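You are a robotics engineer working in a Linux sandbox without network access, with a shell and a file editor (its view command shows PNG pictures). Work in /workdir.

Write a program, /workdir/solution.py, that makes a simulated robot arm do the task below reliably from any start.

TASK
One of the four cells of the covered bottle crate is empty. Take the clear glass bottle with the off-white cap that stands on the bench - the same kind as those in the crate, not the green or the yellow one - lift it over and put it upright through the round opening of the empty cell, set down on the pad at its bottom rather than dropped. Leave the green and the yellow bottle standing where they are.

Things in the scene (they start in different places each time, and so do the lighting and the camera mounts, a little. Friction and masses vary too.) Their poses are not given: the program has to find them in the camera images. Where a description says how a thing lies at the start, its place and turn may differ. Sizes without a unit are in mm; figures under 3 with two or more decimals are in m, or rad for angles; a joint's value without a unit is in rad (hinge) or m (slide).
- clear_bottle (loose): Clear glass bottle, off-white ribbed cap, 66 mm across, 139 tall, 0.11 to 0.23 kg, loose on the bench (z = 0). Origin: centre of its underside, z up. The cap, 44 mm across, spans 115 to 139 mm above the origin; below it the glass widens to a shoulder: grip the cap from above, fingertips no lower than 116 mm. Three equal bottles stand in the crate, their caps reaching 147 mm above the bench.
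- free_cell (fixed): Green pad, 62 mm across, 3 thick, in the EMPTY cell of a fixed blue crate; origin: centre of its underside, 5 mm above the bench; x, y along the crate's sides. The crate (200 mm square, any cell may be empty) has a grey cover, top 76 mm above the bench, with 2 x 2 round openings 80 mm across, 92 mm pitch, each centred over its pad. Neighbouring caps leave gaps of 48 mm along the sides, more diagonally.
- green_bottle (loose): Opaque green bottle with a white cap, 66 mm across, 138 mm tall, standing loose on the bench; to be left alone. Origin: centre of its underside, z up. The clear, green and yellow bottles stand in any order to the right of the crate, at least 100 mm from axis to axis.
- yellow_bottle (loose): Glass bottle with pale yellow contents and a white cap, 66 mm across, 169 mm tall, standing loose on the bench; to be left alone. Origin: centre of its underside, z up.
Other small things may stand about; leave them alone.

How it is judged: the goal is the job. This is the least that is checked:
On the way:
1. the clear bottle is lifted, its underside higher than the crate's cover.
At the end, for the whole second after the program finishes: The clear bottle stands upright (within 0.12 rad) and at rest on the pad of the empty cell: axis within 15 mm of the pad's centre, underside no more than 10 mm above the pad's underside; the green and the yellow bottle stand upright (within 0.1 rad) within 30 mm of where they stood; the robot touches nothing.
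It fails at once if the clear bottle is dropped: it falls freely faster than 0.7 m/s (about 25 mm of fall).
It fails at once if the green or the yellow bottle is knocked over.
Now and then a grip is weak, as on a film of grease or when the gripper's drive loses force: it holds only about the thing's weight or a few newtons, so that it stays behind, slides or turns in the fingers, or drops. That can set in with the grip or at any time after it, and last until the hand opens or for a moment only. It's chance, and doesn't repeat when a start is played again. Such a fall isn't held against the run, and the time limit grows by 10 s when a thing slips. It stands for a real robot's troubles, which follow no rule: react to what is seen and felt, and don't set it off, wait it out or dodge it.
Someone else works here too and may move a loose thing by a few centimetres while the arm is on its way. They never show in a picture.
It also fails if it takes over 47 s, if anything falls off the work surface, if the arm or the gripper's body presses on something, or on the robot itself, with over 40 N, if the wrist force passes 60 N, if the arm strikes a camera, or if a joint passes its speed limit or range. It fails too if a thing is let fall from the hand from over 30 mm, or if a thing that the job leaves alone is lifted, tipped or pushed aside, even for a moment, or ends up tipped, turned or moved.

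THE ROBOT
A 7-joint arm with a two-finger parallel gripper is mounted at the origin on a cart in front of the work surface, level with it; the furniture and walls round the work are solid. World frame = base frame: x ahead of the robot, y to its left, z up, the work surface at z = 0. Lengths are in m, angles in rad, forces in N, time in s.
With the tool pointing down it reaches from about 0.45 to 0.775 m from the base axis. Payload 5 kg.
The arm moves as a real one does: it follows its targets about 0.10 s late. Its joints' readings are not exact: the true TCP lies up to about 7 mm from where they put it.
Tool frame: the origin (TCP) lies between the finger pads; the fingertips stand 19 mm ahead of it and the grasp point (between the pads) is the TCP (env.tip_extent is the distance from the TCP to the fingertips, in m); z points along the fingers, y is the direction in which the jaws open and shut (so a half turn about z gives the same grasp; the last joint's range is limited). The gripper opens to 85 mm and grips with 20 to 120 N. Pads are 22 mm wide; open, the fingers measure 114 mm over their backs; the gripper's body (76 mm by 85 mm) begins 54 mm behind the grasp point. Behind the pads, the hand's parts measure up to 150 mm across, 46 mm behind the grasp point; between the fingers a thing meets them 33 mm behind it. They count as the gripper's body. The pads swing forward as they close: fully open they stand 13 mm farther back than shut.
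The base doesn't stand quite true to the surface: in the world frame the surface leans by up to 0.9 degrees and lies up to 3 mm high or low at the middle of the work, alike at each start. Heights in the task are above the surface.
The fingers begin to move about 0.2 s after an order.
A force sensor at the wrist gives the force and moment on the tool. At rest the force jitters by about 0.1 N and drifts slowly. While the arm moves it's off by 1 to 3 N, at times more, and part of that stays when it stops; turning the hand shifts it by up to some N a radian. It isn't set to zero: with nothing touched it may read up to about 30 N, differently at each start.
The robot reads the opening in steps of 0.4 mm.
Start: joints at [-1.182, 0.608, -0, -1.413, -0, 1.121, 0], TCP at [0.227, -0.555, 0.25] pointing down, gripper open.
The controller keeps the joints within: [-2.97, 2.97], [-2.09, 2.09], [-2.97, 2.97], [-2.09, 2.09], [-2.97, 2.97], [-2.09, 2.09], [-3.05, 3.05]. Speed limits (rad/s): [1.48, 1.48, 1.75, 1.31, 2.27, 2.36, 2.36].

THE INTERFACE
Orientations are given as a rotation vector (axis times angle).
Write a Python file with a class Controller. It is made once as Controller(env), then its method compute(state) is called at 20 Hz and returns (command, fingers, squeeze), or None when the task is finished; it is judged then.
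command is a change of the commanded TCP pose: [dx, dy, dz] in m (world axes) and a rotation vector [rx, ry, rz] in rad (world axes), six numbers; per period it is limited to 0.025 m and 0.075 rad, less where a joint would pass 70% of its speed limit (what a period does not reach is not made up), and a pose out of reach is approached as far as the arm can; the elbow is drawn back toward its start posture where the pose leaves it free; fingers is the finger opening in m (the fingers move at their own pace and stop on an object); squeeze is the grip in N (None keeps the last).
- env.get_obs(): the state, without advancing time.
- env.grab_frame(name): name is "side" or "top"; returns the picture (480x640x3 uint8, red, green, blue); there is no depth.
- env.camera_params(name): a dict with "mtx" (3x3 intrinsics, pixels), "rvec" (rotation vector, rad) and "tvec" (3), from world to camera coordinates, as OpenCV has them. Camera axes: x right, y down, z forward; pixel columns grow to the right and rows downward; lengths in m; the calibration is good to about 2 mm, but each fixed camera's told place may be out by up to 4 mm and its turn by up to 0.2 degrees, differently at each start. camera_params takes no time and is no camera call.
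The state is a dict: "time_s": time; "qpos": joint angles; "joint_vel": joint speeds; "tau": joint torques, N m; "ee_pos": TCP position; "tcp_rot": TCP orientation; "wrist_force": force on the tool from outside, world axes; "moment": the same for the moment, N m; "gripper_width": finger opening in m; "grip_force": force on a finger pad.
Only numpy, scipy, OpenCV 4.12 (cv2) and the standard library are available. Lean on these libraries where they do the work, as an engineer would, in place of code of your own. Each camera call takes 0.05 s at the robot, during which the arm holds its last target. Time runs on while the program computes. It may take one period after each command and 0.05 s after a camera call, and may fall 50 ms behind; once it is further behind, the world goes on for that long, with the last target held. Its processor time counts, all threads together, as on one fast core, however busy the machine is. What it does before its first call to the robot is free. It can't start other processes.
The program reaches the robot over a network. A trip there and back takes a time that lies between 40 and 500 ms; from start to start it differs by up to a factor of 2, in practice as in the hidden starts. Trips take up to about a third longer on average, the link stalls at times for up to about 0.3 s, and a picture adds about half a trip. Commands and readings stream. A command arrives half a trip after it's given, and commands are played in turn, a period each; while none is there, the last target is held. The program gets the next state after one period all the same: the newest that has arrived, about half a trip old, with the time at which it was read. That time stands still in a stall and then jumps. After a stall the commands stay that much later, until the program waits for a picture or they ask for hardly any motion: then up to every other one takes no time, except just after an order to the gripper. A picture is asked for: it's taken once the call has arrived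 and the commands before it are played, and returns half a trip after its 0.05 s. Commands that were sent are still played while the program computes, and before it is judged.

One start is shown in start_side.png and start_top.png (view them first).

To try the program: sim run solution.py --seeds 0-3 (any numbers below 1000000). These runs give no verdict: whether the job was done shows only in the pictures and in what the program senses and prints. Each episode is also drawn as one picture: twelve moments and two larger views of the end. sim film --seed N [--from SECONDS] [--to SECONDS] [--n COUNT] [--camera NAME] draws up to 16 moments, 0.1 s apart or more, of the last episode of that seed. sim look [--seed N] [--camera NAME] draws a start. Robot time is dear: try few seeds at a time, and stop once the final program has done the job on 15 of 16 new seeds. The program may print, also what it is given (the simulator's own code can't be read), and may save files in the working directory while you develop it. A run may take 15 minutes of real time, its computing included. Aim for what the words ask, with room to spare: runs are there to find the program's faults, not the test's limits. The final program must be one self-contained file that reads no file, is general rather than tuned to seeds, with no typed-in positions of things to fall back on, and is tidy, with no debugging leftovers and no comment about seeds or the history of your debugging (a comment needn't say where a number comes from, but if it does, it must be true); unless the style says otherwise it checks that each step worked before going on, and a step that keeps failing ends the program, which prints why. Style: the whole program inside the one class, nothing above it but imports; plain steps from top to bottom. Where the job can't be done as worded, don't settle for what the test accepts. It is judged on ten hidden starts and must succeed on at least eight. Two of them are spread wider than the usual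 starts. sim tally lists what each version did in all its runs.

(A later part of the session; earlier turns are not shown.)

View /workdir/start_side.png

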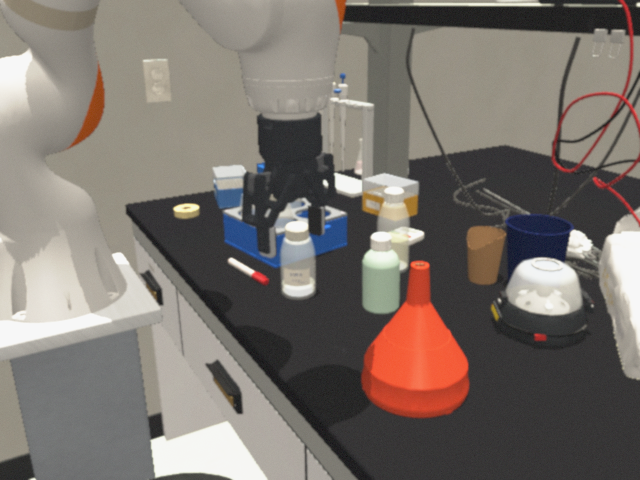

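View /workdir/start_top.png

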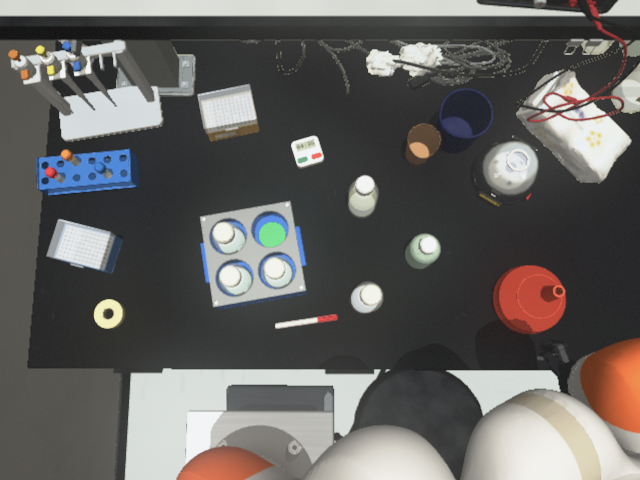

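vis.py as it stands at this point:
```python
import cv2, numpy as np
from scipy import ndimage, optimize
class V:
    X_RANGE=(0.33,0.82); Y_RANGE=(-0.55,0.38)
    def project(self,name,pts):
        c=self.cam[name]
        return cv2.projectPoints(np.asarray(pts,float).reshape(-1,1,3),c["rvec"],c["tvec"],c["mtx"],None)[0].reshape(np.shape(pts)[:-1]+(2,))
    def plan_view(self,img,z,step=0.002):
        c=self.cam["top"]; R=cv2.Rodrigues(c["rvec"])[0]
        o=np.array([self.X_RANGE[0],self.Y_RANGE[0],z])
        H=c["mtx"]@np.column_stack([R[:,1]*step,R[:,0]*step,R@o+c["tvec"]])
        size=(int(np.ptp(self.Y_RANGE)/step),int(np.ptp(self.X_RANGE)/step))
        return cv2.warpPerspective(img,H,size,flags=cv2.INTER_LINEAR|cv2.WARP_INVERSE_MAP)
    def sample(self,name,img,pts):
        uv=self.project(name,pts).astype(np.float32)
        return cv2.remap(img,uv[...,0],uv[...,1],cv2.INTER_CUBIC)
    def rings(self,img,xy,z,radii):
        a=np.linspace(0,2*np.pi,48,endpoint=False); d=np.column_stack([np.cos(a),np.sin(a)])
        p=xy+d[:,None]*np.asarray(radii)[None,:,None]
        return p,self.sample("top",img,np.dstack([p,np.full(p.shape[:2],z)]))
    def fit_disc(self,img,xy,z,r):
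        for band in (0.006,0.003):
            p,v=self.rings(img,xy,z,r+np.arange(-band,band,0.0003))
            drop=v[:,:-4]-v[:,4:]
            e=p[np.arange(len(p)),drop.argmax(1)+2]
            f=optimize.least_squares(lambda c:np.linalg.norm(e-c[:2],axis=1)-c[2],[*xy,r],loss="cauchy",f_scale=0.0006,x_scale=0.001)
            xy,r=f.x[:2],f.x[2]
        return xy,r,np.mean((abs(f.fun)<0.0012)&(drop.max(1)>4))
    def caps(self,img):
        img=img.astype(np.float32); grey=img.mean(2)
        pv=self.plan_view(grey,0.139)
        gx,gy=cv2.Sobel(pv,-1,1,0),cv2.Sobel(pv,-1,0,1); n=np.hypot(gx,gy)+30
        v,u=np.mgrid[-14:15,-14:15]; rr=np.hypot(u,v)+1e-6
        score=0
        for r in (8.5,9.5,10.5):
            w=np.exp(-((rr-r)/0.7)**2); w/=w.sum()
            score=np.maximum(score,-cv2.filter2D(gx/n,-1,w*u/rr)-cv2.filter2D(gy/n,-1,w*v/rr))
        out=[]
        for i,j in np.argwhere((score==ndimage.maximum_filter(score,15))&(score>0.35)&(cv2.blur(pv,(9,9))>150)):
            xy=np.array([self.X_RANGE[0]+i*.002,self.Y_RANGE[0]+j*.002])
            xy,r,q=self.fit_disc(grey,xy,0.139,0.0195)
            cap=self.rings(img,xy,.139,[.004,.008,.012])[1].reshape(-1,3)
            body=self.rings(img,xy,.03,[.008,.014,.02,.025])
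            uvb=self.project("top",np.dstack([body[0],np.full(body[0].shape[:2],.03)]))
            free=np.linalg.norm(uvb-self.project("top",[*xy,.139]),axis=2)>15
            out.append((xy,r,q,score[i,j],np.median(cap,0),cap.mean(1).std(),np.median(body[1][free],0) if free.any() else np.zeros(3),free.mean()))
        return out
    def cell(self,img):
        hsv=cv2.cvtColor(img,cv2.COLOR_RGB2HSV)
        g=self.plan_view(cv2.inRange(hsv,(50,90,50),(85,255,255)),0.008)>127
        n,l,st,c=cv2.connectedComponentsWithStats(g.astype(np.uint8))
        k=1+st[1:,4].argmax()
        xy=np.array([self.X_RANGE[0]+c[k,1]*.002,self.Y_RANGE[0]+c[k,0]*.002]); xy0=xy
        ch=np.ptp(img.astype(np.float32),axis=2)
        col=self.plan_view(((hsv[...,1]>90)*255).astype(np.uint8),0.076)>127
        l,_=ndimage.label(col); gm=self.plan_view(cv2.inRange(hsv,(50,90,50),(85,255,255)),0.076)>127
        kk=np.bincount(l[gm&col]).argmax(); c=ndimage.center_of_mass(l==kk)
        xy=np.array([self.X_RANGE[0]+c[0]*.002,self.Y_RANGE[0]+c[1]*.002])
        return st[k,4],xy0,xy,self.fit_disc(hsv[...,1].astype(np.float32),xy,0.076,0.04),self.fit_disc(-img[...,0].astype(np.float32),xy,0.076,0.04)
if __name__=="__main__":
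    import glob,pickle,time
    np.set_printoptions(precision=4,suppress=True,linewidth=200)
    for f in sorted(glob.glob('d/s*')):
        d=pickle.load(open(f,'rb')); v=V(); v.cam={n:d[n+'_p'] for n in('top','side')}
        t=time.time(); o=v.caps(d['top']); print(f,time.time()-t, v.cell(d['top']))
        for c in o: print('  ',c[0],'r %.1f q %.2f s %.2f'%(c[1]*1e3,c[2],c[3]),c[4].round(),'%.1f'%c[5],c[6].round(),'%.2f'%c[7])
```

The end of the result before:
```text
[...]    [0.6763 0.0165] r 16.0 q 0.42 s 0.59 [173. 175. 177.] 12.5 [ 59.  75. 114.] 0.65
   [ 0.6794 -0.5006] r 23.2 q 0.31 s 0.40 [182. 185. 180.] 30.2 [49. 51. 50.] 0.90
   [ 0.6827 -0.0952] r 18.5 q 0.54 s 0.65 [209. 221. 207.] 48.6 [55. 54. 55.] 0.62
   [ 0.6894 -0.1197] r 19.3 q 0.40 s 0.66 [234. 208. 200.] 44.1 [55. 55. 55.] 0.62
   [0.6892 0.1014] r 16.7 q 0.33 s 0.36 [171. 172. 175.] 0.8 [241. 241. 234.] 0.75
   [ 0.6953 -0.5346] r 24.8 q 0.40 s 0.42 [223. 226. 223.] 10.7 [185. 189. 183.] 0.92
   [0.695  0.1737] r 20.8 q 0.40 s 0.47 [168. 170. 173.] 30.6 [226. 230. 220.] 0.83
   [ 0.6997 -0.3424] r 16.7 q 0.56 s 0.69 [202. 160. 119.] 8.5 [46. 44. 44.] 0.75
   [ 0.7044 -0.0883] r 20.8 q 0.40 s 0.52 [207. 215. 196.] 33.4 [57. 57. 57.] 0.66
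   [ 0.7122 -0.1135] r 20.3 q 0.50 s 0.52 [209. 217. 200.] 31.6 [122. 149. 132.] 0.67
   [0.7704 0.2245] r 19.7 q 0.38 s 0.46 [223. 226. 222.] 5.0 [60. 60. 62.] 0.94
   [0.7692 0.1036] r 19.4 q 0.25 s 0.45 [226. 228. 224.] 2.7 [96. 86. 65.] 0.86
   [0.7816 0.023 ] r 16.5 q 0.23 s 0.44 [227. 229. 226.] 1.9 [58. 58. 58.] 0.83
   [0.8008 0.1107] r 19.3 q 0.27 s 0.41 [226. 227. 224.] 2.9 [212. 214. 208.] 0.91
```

```bash
cd /workdir; sed -i 's/(score>0.35)&(cv2.blur(pv,(9,9))>150)/(score>0.72)\&(cv2.blur(pv,(9,9))>190)/' vis.py; sed '/^if __name__/,$d' vis.py > exp.py; cat >> exp.py <<'E'
import pickle,time
from scipy.spatial.transform import Rotation as Ro
class Controller(V):
    def __init__(s,env):
        s.env=env; s.cam={n:env.camera_params(n) for n in("top","side")}
        s.st=env.get_obs(); s.pos=np.array(s.st["ee_pos"]); y=Ro.from_rotvec(s.st["tcp_rot"]).as_matrix()[:,1]; s.yaw=np.arctan2(y[1],y[0])%np.pi
        s.f=0.085; s.sq=30; s.log=[]; s.fr=[]; s.tag=""; s.g=s.run()
    def compute(s,st):
        s.st=st; s.log.append((s.tag,s.pos.copy(),st))
        c=next(s.g,None)
        if c is None:
            pickle.dump((s.cam,s.log,s.fr),open("/workdir/d/e%d.pkl"%int(abs(s.cam["top"]["tvec"][0])*1e6),"wb")); print(int(abs(s.cam["top"]["tvec"][0])*1e6)); return None
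        return c,s.f,s.sq
    def step(s,p,yaw):
        c=np.r_[p-s.pos,0,0,yaw-s.yaw]; s.pos=np.array(p); s.yaw=yaw; return c
    def move(s,p,yaw=None,v=0.25):
        yaw=s.yaw if yaw is None else yaw; p0,y0=s.pos,s.yaw; p=np.array(p)
        n=int(np.ceil(max(np.linalg.norm(p-p0)/v*1.57,abs(yaw-y0)/1.2*1.57,.3)/.05))
        for i in range(1,n+1):
            a=.5-.5*np.cos(np.pi*i/n); yield s.step(p0+a*(p-p0),y0+a*(yaw-y0))
    def wait(s,t):
        for _ in range(int(t/.05)): yield np.zeros(6)
    def snap(s,tag,names=("top","side")):
        for n in names:
            im=s.env.grab_frame(n); s.fr.append((tag,n,im,s.env.get_obs()))
            if n=="top": top=im
        return top
    def clear(s,im):
        c=[c for c in s.caps(im) if np.linalg.norm(c[0]-s.hole)>0.155 and c[0][1]<s.hole[1]]
        print(s.st["time_s"],s.pos.round(3),[(k[0].round(4).tolist(),round(k[1]*1e3,1)) for k in c])
        c=[k for k in c if k[6][1]-k[6][0]<10]
        return min(c,key=lambda k:(k[6][0]-k[6][2])-(k[4][0]-k[4][2]))[0] if len(c)==2 else None
    def creep(s,z,thr,v):
        yield from s.wait(.5); f0=s.st["wrist_force"][2]
        while s.pos[2]>z and s.st["wrist_force"][2]-f0<thr: yield s.step(s.pos-[0,0,v*.05],s.yaw)
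        print("creep",s.pos,s.st["ee_pos"],s.st["wrist_force"][2]-f0)
    def run(s):
        im=s.snap("start"); s.hole=s.cell(im)[4][0]; b=s.clear(im)
        d=b-[-0.09,-1.2]; yaw=np.arctan2(d[1],d[0])+np.pi/2
        p0=s.pos.copy()
        for k,dy in enumerate((0.18,0.12,0.06,0)):
            a=np.arctan2(b[1],b[0])-dy/np.linalg.norm(b); r=np.linalg.norm(b)
            s.tag="app"; yield from s.move([r*np.cos(a),r*np.sin(a),.25],yaw); yield from s.wait(.2)
            n=s.clear(s.snap("dy%d"%(dy*1e3))); b=b if n is None else n
        s.f=0; s.tag="pre"; yield from s.move([*b,.175]); yield from s.wait(.4); s.snap("pre")
        s.tag="touch"; yield from s.creep(.145,3,.008); yield from s.wait(.5)
        s.tag="up"; yield from s.move([*b,.175]); s.f=.075; yield from s.wait(.9); s.snap("open")
        s.tag="down"; yield from s.move([*b,.137],v=.1); yield from s.wait(.3); s.snap("around")
        s.tag="close"; s.f=0; yield from s.wait(1.3); s.snap("shut")
        s.tag="lift"; yield from s.move([*b,.33]); yield from s.wait(.4); s.snap("lift")
        s.tag="carry"; yield from s.move([*s.hole,.33]); yield from s.move([*s.hole,.228]); yield from s.wait(.3); s.snap("over")
        s.tag="rim"; yield from s.creep(.203,3,.01)
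        if s.pos[2]<=.203:
            s.tag="in"; yield from s.move([*s.hole,.157],v=.08); s.tag="pad"; yield from s.creep(.13,3,.008); yield from s.wait(.5)
            s.f=.07; s.tag="rel"; yield from s.wait(1); yield from s.move([*s.hole,.25])
        else: yield from s.wait(.7)
        s.snap("end")
E
rm -f d/e*; sim run exp.py --seeds 0-2; ls pics
```

```text
seed 0: stopped at 29.19 s: the force at the wrist passed 60 N (29.19 s, 0.83 s of it while the program computed)
  peaks (forces smoothed over 0.04 s; joint_speed as a share of its limit): {'wrist_N': 60.24, 'joint_speed': 0.41}
  printed:
    0.0 [ 0.227 -0.555  0.25 ] [([0.4772, -0.3323], np.float64(21.8)), ([0.5056, -0.2042], np.float64(20.1)), ([0.5875, -0.1771], np.float64(19.3))]
    3.6 [ 0.353 -0.462  0.25 ] [([0.4773, -0.3325], np.float64(21.5)), ([0.5056, -0.2043], np.float64(20.0)), ([0.5876, -0.1768], np.float64(19.2))]
    4.7833 [ 0.399 -0.423  0.25 ] [([0.4772, -0.3325], np.float64(21.6)), ([0.5057, -0.2044], np.float64(20.1)), ([0.5875, -0.177], np.float64(19.3))]
    5.9917 [ 0.44 -0.38  0.25] [([0.477, -0.3327], np.float64(21.7)), ([0.5057, -0.2045], np.float64(20.0)), ([0.5876, -0.1772], np.float64(18.9))]
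    7.1667 [ 0.477 -0.333  0.25 ] [([0.5057, -0.2043], np.float64(20.0)), ([0.587, -0.1775], np.float64(18.9))]
    creep [ 0.47704003 -0.33269709  0.157     ] [ 0.47704177 -0.33269542  0.15909334] 4.327154530187202
    creep [0.48975555 0.01204985 0.203     ] [0.48970824 0.01205498 0.20723598] -0.010433880860336586
    creep [0.48975555 0.01204985 0.1442    ] [0.48974944 0.01205038 0.14775815] 7.406078687128229
seed 1: ran (33.47 s, 0.72 s of it while the program computed)
  peaks (forces smoothed over 0.04 s; joint_speed as a share of its limit): {'wrist_N': 44.03, 'joint_speed': 0.43}
  printed:
    0.0 [ 0.227 -0.555  0.25 ] [([0.4851, -0.192], np.float64(20.3)), ([0.4882, -0.4664], np.float64(21.5)), ([0.6201, -0.1997], np.float64(19.8))]
    3.4333 [ 0.348 -0.579  0.25 ] [([0.485, -0.1933], np.float64(20.1)), ([0.4881, -0.4664], np.float64(21.4)), ([0.62, -0.1997], np.float64(19.9))]
    4.65 [ 0.398 -0.545  0.25 ] [([0.4846, -0.195], np.float64(19.0)), ([0.4882, -0.4663], np.float64(21.4)), ([0.6202, -0.1997], np.float64(19.9))]
    5.8083 [ 0.445 -0.508  0.25 ] [([0.4851, -0.1918], np.float64(20.3)), ([0.4882, -0.4663], np.float64(21.4)), ([0.6201, -0.1998], np.float64(19.9))]
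    6.9917 [ 0.488 -0.466  0.25 ] [([0.4851, -0.1917], np.float64(20.2)), ([0.6201, -0.1997], np.float64(19.8))]
    creep [ 0.48817676 -0.46628823  0.1574    ] [ 0.48816848 -0.46628564  0.15909851] 4.973035240382356
    creep [0.60566316 0.13952953 0.203     ] [0.60558873 0.13951052 0.20551042] -0.028235432255665494
    creep [0.60566316 0.13952953 0.1486    ] [0.60580384 0.13947863 0.15068372] 13.807713562908647
    110351
seed 2: stopped at 15.85 s: the force at the wrist passed 60 N (15.85 s, 1.01 s of it while the program computed)
  peaks (forces smoothed over 0.04 s; joint_speed as a share of its limit): {'wrist_N': 63.22, 'joint_speed': 0.33}; upsets: ['clear_bottle was moved 19 mm at 9.2 s']
  printed:
    0.0 [ 0.227 -0.555  0.25 ] [([0.4917, -0.3251], np.float64(19.5)), ([0.563, -0.1871], np.float64(21.3)), ([0.6429, -0.2592], np.float64(17.4))]
    4.1 [ 0.481 -0.347  0.25 ] [([0.5632, -0.1879], np.float64(20.9)), ([0.643, -0.2592], np.float64(17.3))]
    5.4083 [ 0.514 -0.296  0.25 ] [([0.5632, -0.1879], np.float64(21.0)), ([0.643, -0.2591], np.float64(17.2))]
    6.7167 [ 0.541 -0.243  0.25 ] []
    8.0167 [ 0.563 -0.187  0.25 ] [([0.4918, -0.325], np.float64(19.4))]
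    creep [ 0.5630384  -0.18713928  0.1578    ] [ 0.56309297 -0.18715835  0.16005457] 9.313198067489814
seed 0 drawn, picture: /workdir/pics/film_17_0.png
seed 1 drawn, picture: /workdir/pics/film_17_1.png
seed 2 drawn, picture: /workdir/pics/film_17_2.png
3 run
film_17_0.png
film_17_1.png
film_17_2.png
look_1.png
look_2.png
look_3.png
look_4.png
look_5.png
look_6.png
```

```bash
cd /workdir; cat > a.py <<'E'
import pickle,numpy as np,cv2,sys
np.set_printoptions(precision=3,suppress=True,linewidth=200)
cam,log,fr=pickle.load(open('d/e110351.pkl','rb'))
last=None
for i,(t,p,s) in enumerate(log):
    nxt=log[min(i+26,len(log)-1)][0]
    if (t in('touch','pad') and nxt!=t) or t in('close',) or (t in ('lift','carry','rel','up') and i%3==0):
        print(t,'%.2f'%s['time_s'],'%.1f %.1f'%(p[2]*1e3,s['ee_pos'][2]*1e3),s['wrist_force'].round(1),s['moment'],'%.1f %.1f'%(s['gripper_width']*1e3,s['grip_force']))
T=[cv2.putText(im[:,:,::-1].copy(),t,(10,30),0,1,(0,0,255),2) for t,n,im,o in fr if n=='top']
S=[cv2.putText(im[:,:,::-1].copy(),t,(10,30),0,1,(0,0,255),2) for t,n,im,o in fr if n=='side']
cv2.imwrite('m.png',np.vstack([np.hstack([T[3],T[4],T[5]]),np.hstack([T[8],T[9],T[10]]),np.hstack([S[4],S[6],S[7]]),np.hstack([S[8],S[9],S[10]])]))
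E
python3 a.py
```

View /workdir/m.png

View /workdir/pics/film_17_2.png

```text
touch 10.82 163.4 165.1 [ 0.1 -0.9 -1.5] [-0.03   0.013 -0.011] 0.0 0.0
touch 10.88 163.0 164.7 [ 0.3 -1.2 -1.5] [-0.029  0.027 -0.024] 0.0 0.0
touch 10.93 162.6 164.3 [ 0.5 -1.2 -1.5] [-0.016  0.013 -0.022] 0.0 0.0
touch 10.97 162.2 164.0 [ 0.4 -1.2 -1.4] [-0.016  0.022 -0.01 ] 0.0 0.0
touch 11.03 161.8 163.5 [ 0.2 -1.3 -1.6] [-0.029  0.009 -0.024] 0.0 0.0
touch 11.07 161.4 163.1 [ 0.1 -1.2 -1.4] [-0.026  0.005 -0.02 ] 0.0 0.0
touch 11.12 161.0 162.8 [ 0.5 -1.3 -1.6] [-0.025  0.017 -0.017] 0.0 0.0
touch 11.18 160.6 162.3 [ 0.3 -1.3 -1.6] [-0.036  0.011 -0.011] 0.0 0.0
touch 11.22 160.2 161.9 [ 0.3 -1.1 -1.6] [-0.017  0.027 -0.018] 0.0 0.0
touch 11.27 159.8 161.6 [ 0.5 -1.3 -1.7] [-0.022  0.025 -0.021] 0.0 0.0
touch 11.31 159.4 161.2 [ 0.2 -1.  -1.6] [-0.029  0.009 -0.012] 0.0 0.0
touch 11.38 159.0 160.7 [ 0.6 -1.2 -1.5] [-0.02   0.016 -0.03 ] 0.0 0.0
touch 11.43 158.6 160.3 [ 0.5 -1.2 -1.9] [-0.028  0.011 -0.015] 0.0 0.0
touch 11.47 158.2 159.9 [ 0.4 -1.4 -1.9] [-0.038  0.021 -0.023] 0.0 0.0
touch 11.53 157.8 159.5 [ 0.4 -1.5 -1.9] [-0.024  0.021 -0.016] 0.0 0.0
touch 11.57 157.4 159.1 [-0.1 -0.6  3.4] [ 0.147  0.099 -0.035] 0.0 2.9
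touch 11.62 157.4 159.0 [-1.4  0.2 12. ] [ 0.377  0.403 -0.006] 0.0 6.8
touch 11.68 157.4 158.9 [-2.4  0.9 19.4] [ 0.568  0.644 -0.019] 0.0 10.6
touch 11.72 157.4 158.8 [-3.4  1.6 27. ] [ 0.759  0.871 -0.011] 0.0 14.3
touch 11.78 157.4 158.8 [-3.7  2.2 29.9] [ 0.833  0.977 -0.014] 0.0 15.8
touch 11.82 157.4 158.8 [-3.9  2.2 30.4] [ 0.847  1.006 -0.022] 0.0 16.1
touch 11.88 157.4 158.8 [-4.   2.2 30.6] [ 0.85   1.015 -0.01 ] 0.0 16.1
touch 11.92 157.4 158.8 [-4.2  2.2 30.6] [ 0.853  1.025 -0.019] 0.0 16.1
touch 11.97 157.4 158.8 [-4.1  2.1 30.6] [ 0.854  1.025 -0.014] 0.0 16.1
touch 12.03 157.4 158.8 [-4.   2.1 30.6] [ 0.852  1.02  -0.01 ] 0.0 16.2
touch 12.07 157.4 158.8 [-4.1  2.2 30.6] [ 0.863  1.008 -0.013] 0.0 16.2
up 12.22 166.2 158.8 [-3.9  2.2 30.6] [ 0.872  1.011 -0.01 ] 0.0 16.2
up 12.38 175.0 161.8 [ 0.2 -1.6 -3.3] [-0.019  0.034 -0.018] 0.0 0.0
up 12.53 175.0 172.5 [-0.  -1.2 -0.1] [-0.009  0.01  -0.015] 0.0 0.0
up 12.68 175.0 174.9 [ 0.4 -1.1 -1.5] [-0.012  0.009 -0.021] 0.0 0.0
up 12.82 175.0 175.0 [ 0.2 -1.  -1.7] [-0.019  0.016 -0.014] 18.4 0.0
up 12.97 175.0 175.0 [ 0.4 -1.2 -1.8] [-0.008  0.031 -0.022] 40.8 0.0
up 13.12 175.0 175.0 [ 0.4 -1.  -1.7] [-0.015  0.013 -0.022] 62.7 0.0
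up 13.27 175.0 175.0 [ 0.3 -1.  -1.8] [-0.024  0.024 -0.014] 74.9 0.0
close 15.03 137.0 137.0 [ 0.3 -1.2 -1.6] [-0.008  0.01  -0.021] 74.9 0.0
close 15.08 137.0 137.0 [ 0.4 -1.2 -1.7] [-0.021  0.028 -0.004] 74.9 0.0
close 15.13 137.0 137.0 [ 0.4 -1.1 -1.6] [-0.022  0.027 -0.022] 74.9 0.0
close 15.18 137.0 137.0 [ 0.3 -1.2 -1.7] [-0.022  0.022 -0.025] 74.9 0.0
close 15.22 137.0 137.0 [ 0.4 -1.1 -1.7] [-0.008  0.021 -0.02 ] 74.9 0.0
close 15.28 137.0 137.0 [ 0.3 -1.2 -1.8] [-0.024  0.026 -0.016] 74.9 0.0
close 15.33 137.0 137.0 [ 0.3 -1.2 -1.8] [-0.009  0.008 -0.022] 69.4 0.0
close 15.38 137.0 137.0 [ 1.  -1.6 -0.2] [-0.335 -0.413  0.012] 62.3 1.4
close 15.43 137.0 137.0 [ 0.9 -1.7 -0.8] [-0.13  -0.107 -0.006] 54.9 0.4
close 15.48 137.0 137.1 [ 0.7 -1.6 -1.2] [-0.11  -0.083 -0.016] 47.4 0.3
close 15.53 137.0 137.2 [-0.5 -1.   4. ] [ 0.029  0.255 -0.   ] 41.9 29.4
close 15.53 137.0 137.2 [-0.5 -1.   4. ] [ 0.029  0.255 -0.   ] 41.9 29.4
close 15.63 137.0 137.2 [ 0.3 -1.5  2.6] [-0.057  0.103 -0.001] 41.9 29.4
close 15.68 137.0 137.2 [ 0.3 -1.5  2.7] [-0.037  0.112  0.005] 41.9 29.4
close 15.72 137.0 137.2 [ 0.4 -1.6  2.7] [-0.042  0.114 -0.006] 41.9 29.4
close 15.78 137.0 137.2 [ 0.2 -1.6  2.6] [-0.049  0.123  0.007] 41.9 29.4
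close 15.83 137.0 137.2 [ 0.3 -1.5  2.8] [-0.039  0.105  0.009] 41.9 29.4
close 15.88 137.0 137.2 [ 0.2 -1.5  2.7] [-0.047  0.119 -0.004] 41.9 29.4
close 15.93 137.0 137.2 [ 0.2 -1.5  2.7] [-0.029  0.115  0.003] 41.9 29.4
close 15.98 137.0 137.2 [ 0.3 -1.5  2.7] [-0.035  0.126 -0.004] 41.9 29.4
close 16.03 137.0 137.2 [ 0.1 -1.5  2.6] [-0.049  0.127 -0.005] 41.9 29.4
close 16.07 137.0 137.2 [ 0.3 -1.5  2.7] [-0.041  0.124  0.004] 41.9 29.4
close 16.13 137.0 137.2 [ 0.2 -1.4  2.7] [-0.034  0.123  0.006] 41.9 29.4
close 16.18 137.0 137.2 [ 0.3 -1.4  2.7] [-0.028  0.134 -0.001] 41.9 29.4
close 16.23 137.0 137.2 [ 0.2 -1.5  2.7] [-0.032  0.129  0.006] 41.9 29.5
close 16.28 137.0 137.2 [ 0.3 -1.6  2.6] [-0.035  0.132  0.003] 41.9 29.5
lift 16.82 140.0 137.2 [ 0.1 -1.6  2.8] [-0.038  0.153  0.011] 41.9 29.5
lift 16.97 155.4 138.0 [ 0.1 -1.5 -4.3] [-0.01   0.002 -0.025] 41.9 29.9
lift 17.12 181.8 149.2 [ 0.4 -1.  -5.4] [-0.025  0.014 -0.032] 41.9 29.9
lift 17.27 215.4 171.8 [ 0.2 -2.1 -5.7] [-0.024  0.023 -0.03 ] 41.9 29.9
lift 17.43 251.6 203.2 [-0.5 -1.9 -5.7] [-0.016  0.023 -0.023] 41.9 29.9
lift 17.57 285.2 238.7 [-0.  -1.2 -4.1] [-0.012  0.017 -0.015] 41.9 29.9
lift 17.73 311.6 272.6 [ 1.1  0.8 -4.1] [-0.021  0.013 -0.025] 41.9 29.9
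lift 17.88 327.0 301.3 [ 1.3 -1.  -2.3] [-0.018  0.026 -0.02 ] 41.9 29.9
lift 18.02 330.0 321.4 [ 0.6 -0.9 -3. ] [-0.01   0.001 -0.019] 41.9 29.9
lift 18.18 330.0 329.3 [ 0.5 -1.3 -3. ] [-0.026  0.008 -0.02 ] 41.9 29.9
lift 18.32 330.0 329.9 [ 0.4 -1.3 -4. ] [-0.009  0.015 -0.026] 41.9 29.9
carry 18.90 330.0 329.9 [ 0.4 -1.3 -3.9] [-0.021  0.009 -0.026] 41.9 29.9
carry 19.05 330.0 329.9 [ 0.2 -1.6 -4.1] [-0.048  0.023 -0.031] 41.9 29.9
carry 19.20 330.0 329.8 [-0.1 -2.  -4. ] [-0.048  0.019 -0.013] 41.9 29.9
carry 19.35 330.0 329.9 [ 0.  -1.8 -4.2] [-0.042  0.008 -0.028] 41.9 29.9
carry 19.50 330.0 329.9 [ 0.3 -1.5 -3.6] [-0.059  0.024 -0.012] 41.9 29.9
carry 19.65 330.0 329.9 [-0.7 -2.1 -3.6] [-0.033  0.002 -0.018] 41.9 29.9
carry 19.80 330.0 329.9 [ 1.7 -2.8 -3.8] [-0.042  0.01  -0.024] 41.9 29.9
carry 19.95 330.0 329.9 [ 0.3 -1.7 -4.1] [-0.042  0.009 -0.02 ] 41.9 29.9
carry 20.10 330.0 329.9 [-0.5 -0.8 -4.6] [-0.032  0.005 -0.02 ] 41.9 29.9
carry 20.25 330.0 329.9 [ 0.9 -0.5 -3.6] [-0.038  0.01  -0.003] 41.9 29.9
carry 20.40 330.0 329.9 [-0.4 -1.8 -4.5] [-0.02   0.007 -0.033] 41.9 29.9
carry 20.55 330.0 329.9 [-0.  -1.7 -3.5] [-0.026  0.003 -0.012] 41.9 29.9
carry 20.70 330.0 329.9 [ 1.7 -1.4 -3.1] [-0.006  0.008 -0.013] 41.9 29.9
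carry 20.84 330.0 329.9 [ 0.8 -2.  -3.3] [-0.01   0.    -0.015] 41.9 29.9
carry 21.00 330.0 330.0 [ 0.1 -0.1 -3.8] [-0.     0.004 -0.02 ] 41.9 29.9
carry 21.15 330.0 329.9 [ 0.4 -0.8 -5.2] [ 0.007  0.012 -0.04 ] 41.9 29.9
carry 21.30 330.0 329.9 [ 1.1 -1.4 -3.8] [ 0.001 -0.001 -0.012] 41.9 29.9
carry 21.45 330.0 329.9 [ 0.7 -2.2 -3.2] [ 0.     0.007 -0.019] 41.9 29.9
carry 21.60 330.0 329.9 [-1.5 -2.2 -4. ] [-0.002  0.003 -0.026] 41.9 29.9
carry 21.74 330.0 329.9 [ 0.2 -2.4 -2.9] [ 0.011  0.    -0.017] 41.9 29.9
carry 21.89 330.0 329.9 [-0.7 -2.3 -3.6] [ 0.027 -0.002 -0.011] 41.9 29.9
carry 22.04 330.0 329.9 [ 0.9 -1.5 -3.9] [ 0.025  0.006 -0.026] 41.9 29.9
carry 22.19 330.0 329.9 [ 0.5 -0.5 -4.3] [ 0.023 -0.015 -0.022] 41.9 29.9
carry 22.35 330.0 329.9 [-0.2 -1.7 -3.4] [ 0.019 -0.005 -0.018] 41.9 29.9
carry 22.50 330.0 329.9 [-0.3 -1.5 -3.5] [ 0.024  0.004 -0.022] 41.9 29.9
carry 22.65 330.0 329.9 [ 0.1 -1.6 -3.2] [ 0.023  0.005 -0.033] 41.9 29.9
carry 22.79 324.2 329.9 [ 0.4 -0.9 -3.8] [ 0.027 -0.004 -0.024] 41.9 29.9
carry 22.95 297.1 327.8 [ 0.8 -0.9 -1. ] [ 0.005  0.012 -0.02 ] 41.9 29.9
carry 23.09 260.9 310.6 [ 0.1  0.  -3.8] [-0.016  0.001 -0.014] 41.9 29.9
carry 23.24 233.8 277.5 [ 0.4 -1.4 -3. ] [-0.004 -0.005 -0.018] 41.9 29.9
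carry 23.39 228.0 245.1 [-0.4 -1.3 -5. ] [ 0.     0.007 -0.027] 41.9 29.9
carry 23.55 228.0 229.2 [ 0.2 -1.2 -5.3] [-0.012  0.012 -0.033] 41.9 29.9
pad 28.77 154.6 156.4 [ 1.1 -1.3 -3.2] [-0.042 -0.163 -0.022] 41.9 29.9
pad 28.82 154.2 156.0 [ 1.1 -1.3 -3.6] [-0.049 -0.166 -0.016] 41.9 29.9
pad 28.87 153.8 155.6 [ 1.1 -1.5 -3.4] [-0.038 -0.168 -0.01 ] 41.9 29.9
pad 28.92 153.4 155.2 [ 0.9 -1.5 -3.6] [-0.031 -0.15  -0.012] 41.9 29.9
pad 28.97 153.0 154.8 [ 1.1 -1.5 -3.7] [-0.05  -0.172 -0.026] 41.9 29.9
pad 29.02 152.6 154.4 [ 1.3 -1.4 -3.7] [-0.036 -0.167 -0.019] 41.9 29.9
pad 29.07 152.2 154.0 [ 1.2 -1.3 -3.8] [-0.032 -0.174 -0.012] 41.9 29.9
pad 29.12 151.8 153.6 [ 1.3 -1.2 -3.8] [-0.045 -0.175 -0.015] 41.9 29.9
pad 29.15 151.4 153.4 [ 1.1 -1.3 -3.8] [-0.042 -0.167 -0.018] 41.9 29.9
pad 29.22 151.0 152.8 [ 0.7 -1.2 -3.8] [-0.037 -0.173 -0.019] 41.9 29.9
pad 29.27 150.6 152.4 [ 1.  -1.5 -3.9] [-0.046 -0.187 -0.024] 41.9 29.9
pad 29.32 150.2 152.0 [ 0.9 -1.5 -3.6] [-0.048 -0.176 -0.023] 41.9 29.9
pad 29.36 149.8 151.7 [ 1.2 -1.4 -3.6] [-0.048 -0.187 -0.018] 41.9 29.9
pad 29.41 149.4 151.3 [ 1.1 -1.  -3.6] [-0.046 -0.2   -0.015] 41.9 29.9
pad 29.46 149.0 150.9 [ 1.  -1.6 -2. ] [-0.105 -0.166 -0.013] 41.9 30.2
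pad 29.52 148.6 150.7 [-0.1 -2.9 10.2] [-0.352  0.235  0.   ] 41.9 32.0
pad 29.57 148.6 150.6 [-0.9 -3.8 18.3] [-0.483  0.556  0.009] 41.9 33.3
pad 29.62 148.6 150.4 [-2.  -4.6 26.3] [-0.624  0.879  0.023] 41.9 34.6
pad 29.67 148.6 150.3 [-2.8 -5.4 34.3] [-0.788  1.2    0.02 ] 41.9 35.9
pad 29.72 148.6 150.2 [-3.2 -6.4 39.7] [-1.01   1.29   0.033] 41.9 37.2
pad 29.76 148.6 150.2 [-4.  -6.5 41.2] [-0.987  1.448  0.024] 41.9 37.5
pad 29.82 148.6 150.2 [-4.2 -6.5 41.6] [-0.99   1.511  0.028] 41.9 37.6
pad 29.86 148.6 150.2 [-4.1 -6.5 41.9] [-0.98   1.524  0.02 ] 41.9 37.6
pad 29.91 148.6 150.2 [-4.2 -6.5 41.8] [-0.975  1.518  0.022] 41.9 37.6
pad 29.97 148.6 150.2 [-4.2 -6.5 41.9] [-0.972  1.524  0.042] 41.9 37.6
pad 30.02 148.6 150.2 [-4.3 -6.5 41.6] [-0.963  1.514  0.023] 41.9 37.6
rel 30.12 148.6 150.2 [-4.3 -6.5 41.8] [-0.975  1.526  0.027] 41.9 37.6
rel 30.27 148.6 150.2 [-4.2 -6.5 41.9] [-0.99   1.517  0.03 ] 41.9 37.6
rel 30.42 148.6 149.2 [ 0.4 -1.  -2.7] [-0.03   0.017 -0.024] 49.0 0.1
rel 30.57 148.6 148.6 [ 0.5 -1.2 -1.6] [-0.017  0.017 -0.031] 69.4 0.0
rel 30.72 148.6 148.6 [ 0.6 -1.  -1.7] [-0.009 -0.002 -0.02 ] 70.2 0.0
rel 30.87 148.6 148.6 [ 0.4 -1.2 -1.7] [-0.016  0.005 -0.015] 70.2 0.0
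rel 31.02 148.6 148.6 [ 0.4 -1.1 -1.7] [-0.015  0.002 -0.01 ] 70.2 0.0
rel 31.16 161.4 148.6 [ 0.5 -1.1 -1.8] [-0.01   0.006 -0.02 ] 70.2 0.0
rel 31.32 193.2 152.3 [ 0.2 -0.9 -3.7] [-0.009  0.018 -0.024] 70.2 0.0
rel 31.45 228.1 170.8 [-0.7 -1.5 -2.3] [-0.012  0.011 -0.024] 70.2 0.0
rel 31.62 248.5 208.5 [ 1.  -1.1 -2.9] [-0.024  0.012 -0.03 ] 70.2 0.0
```

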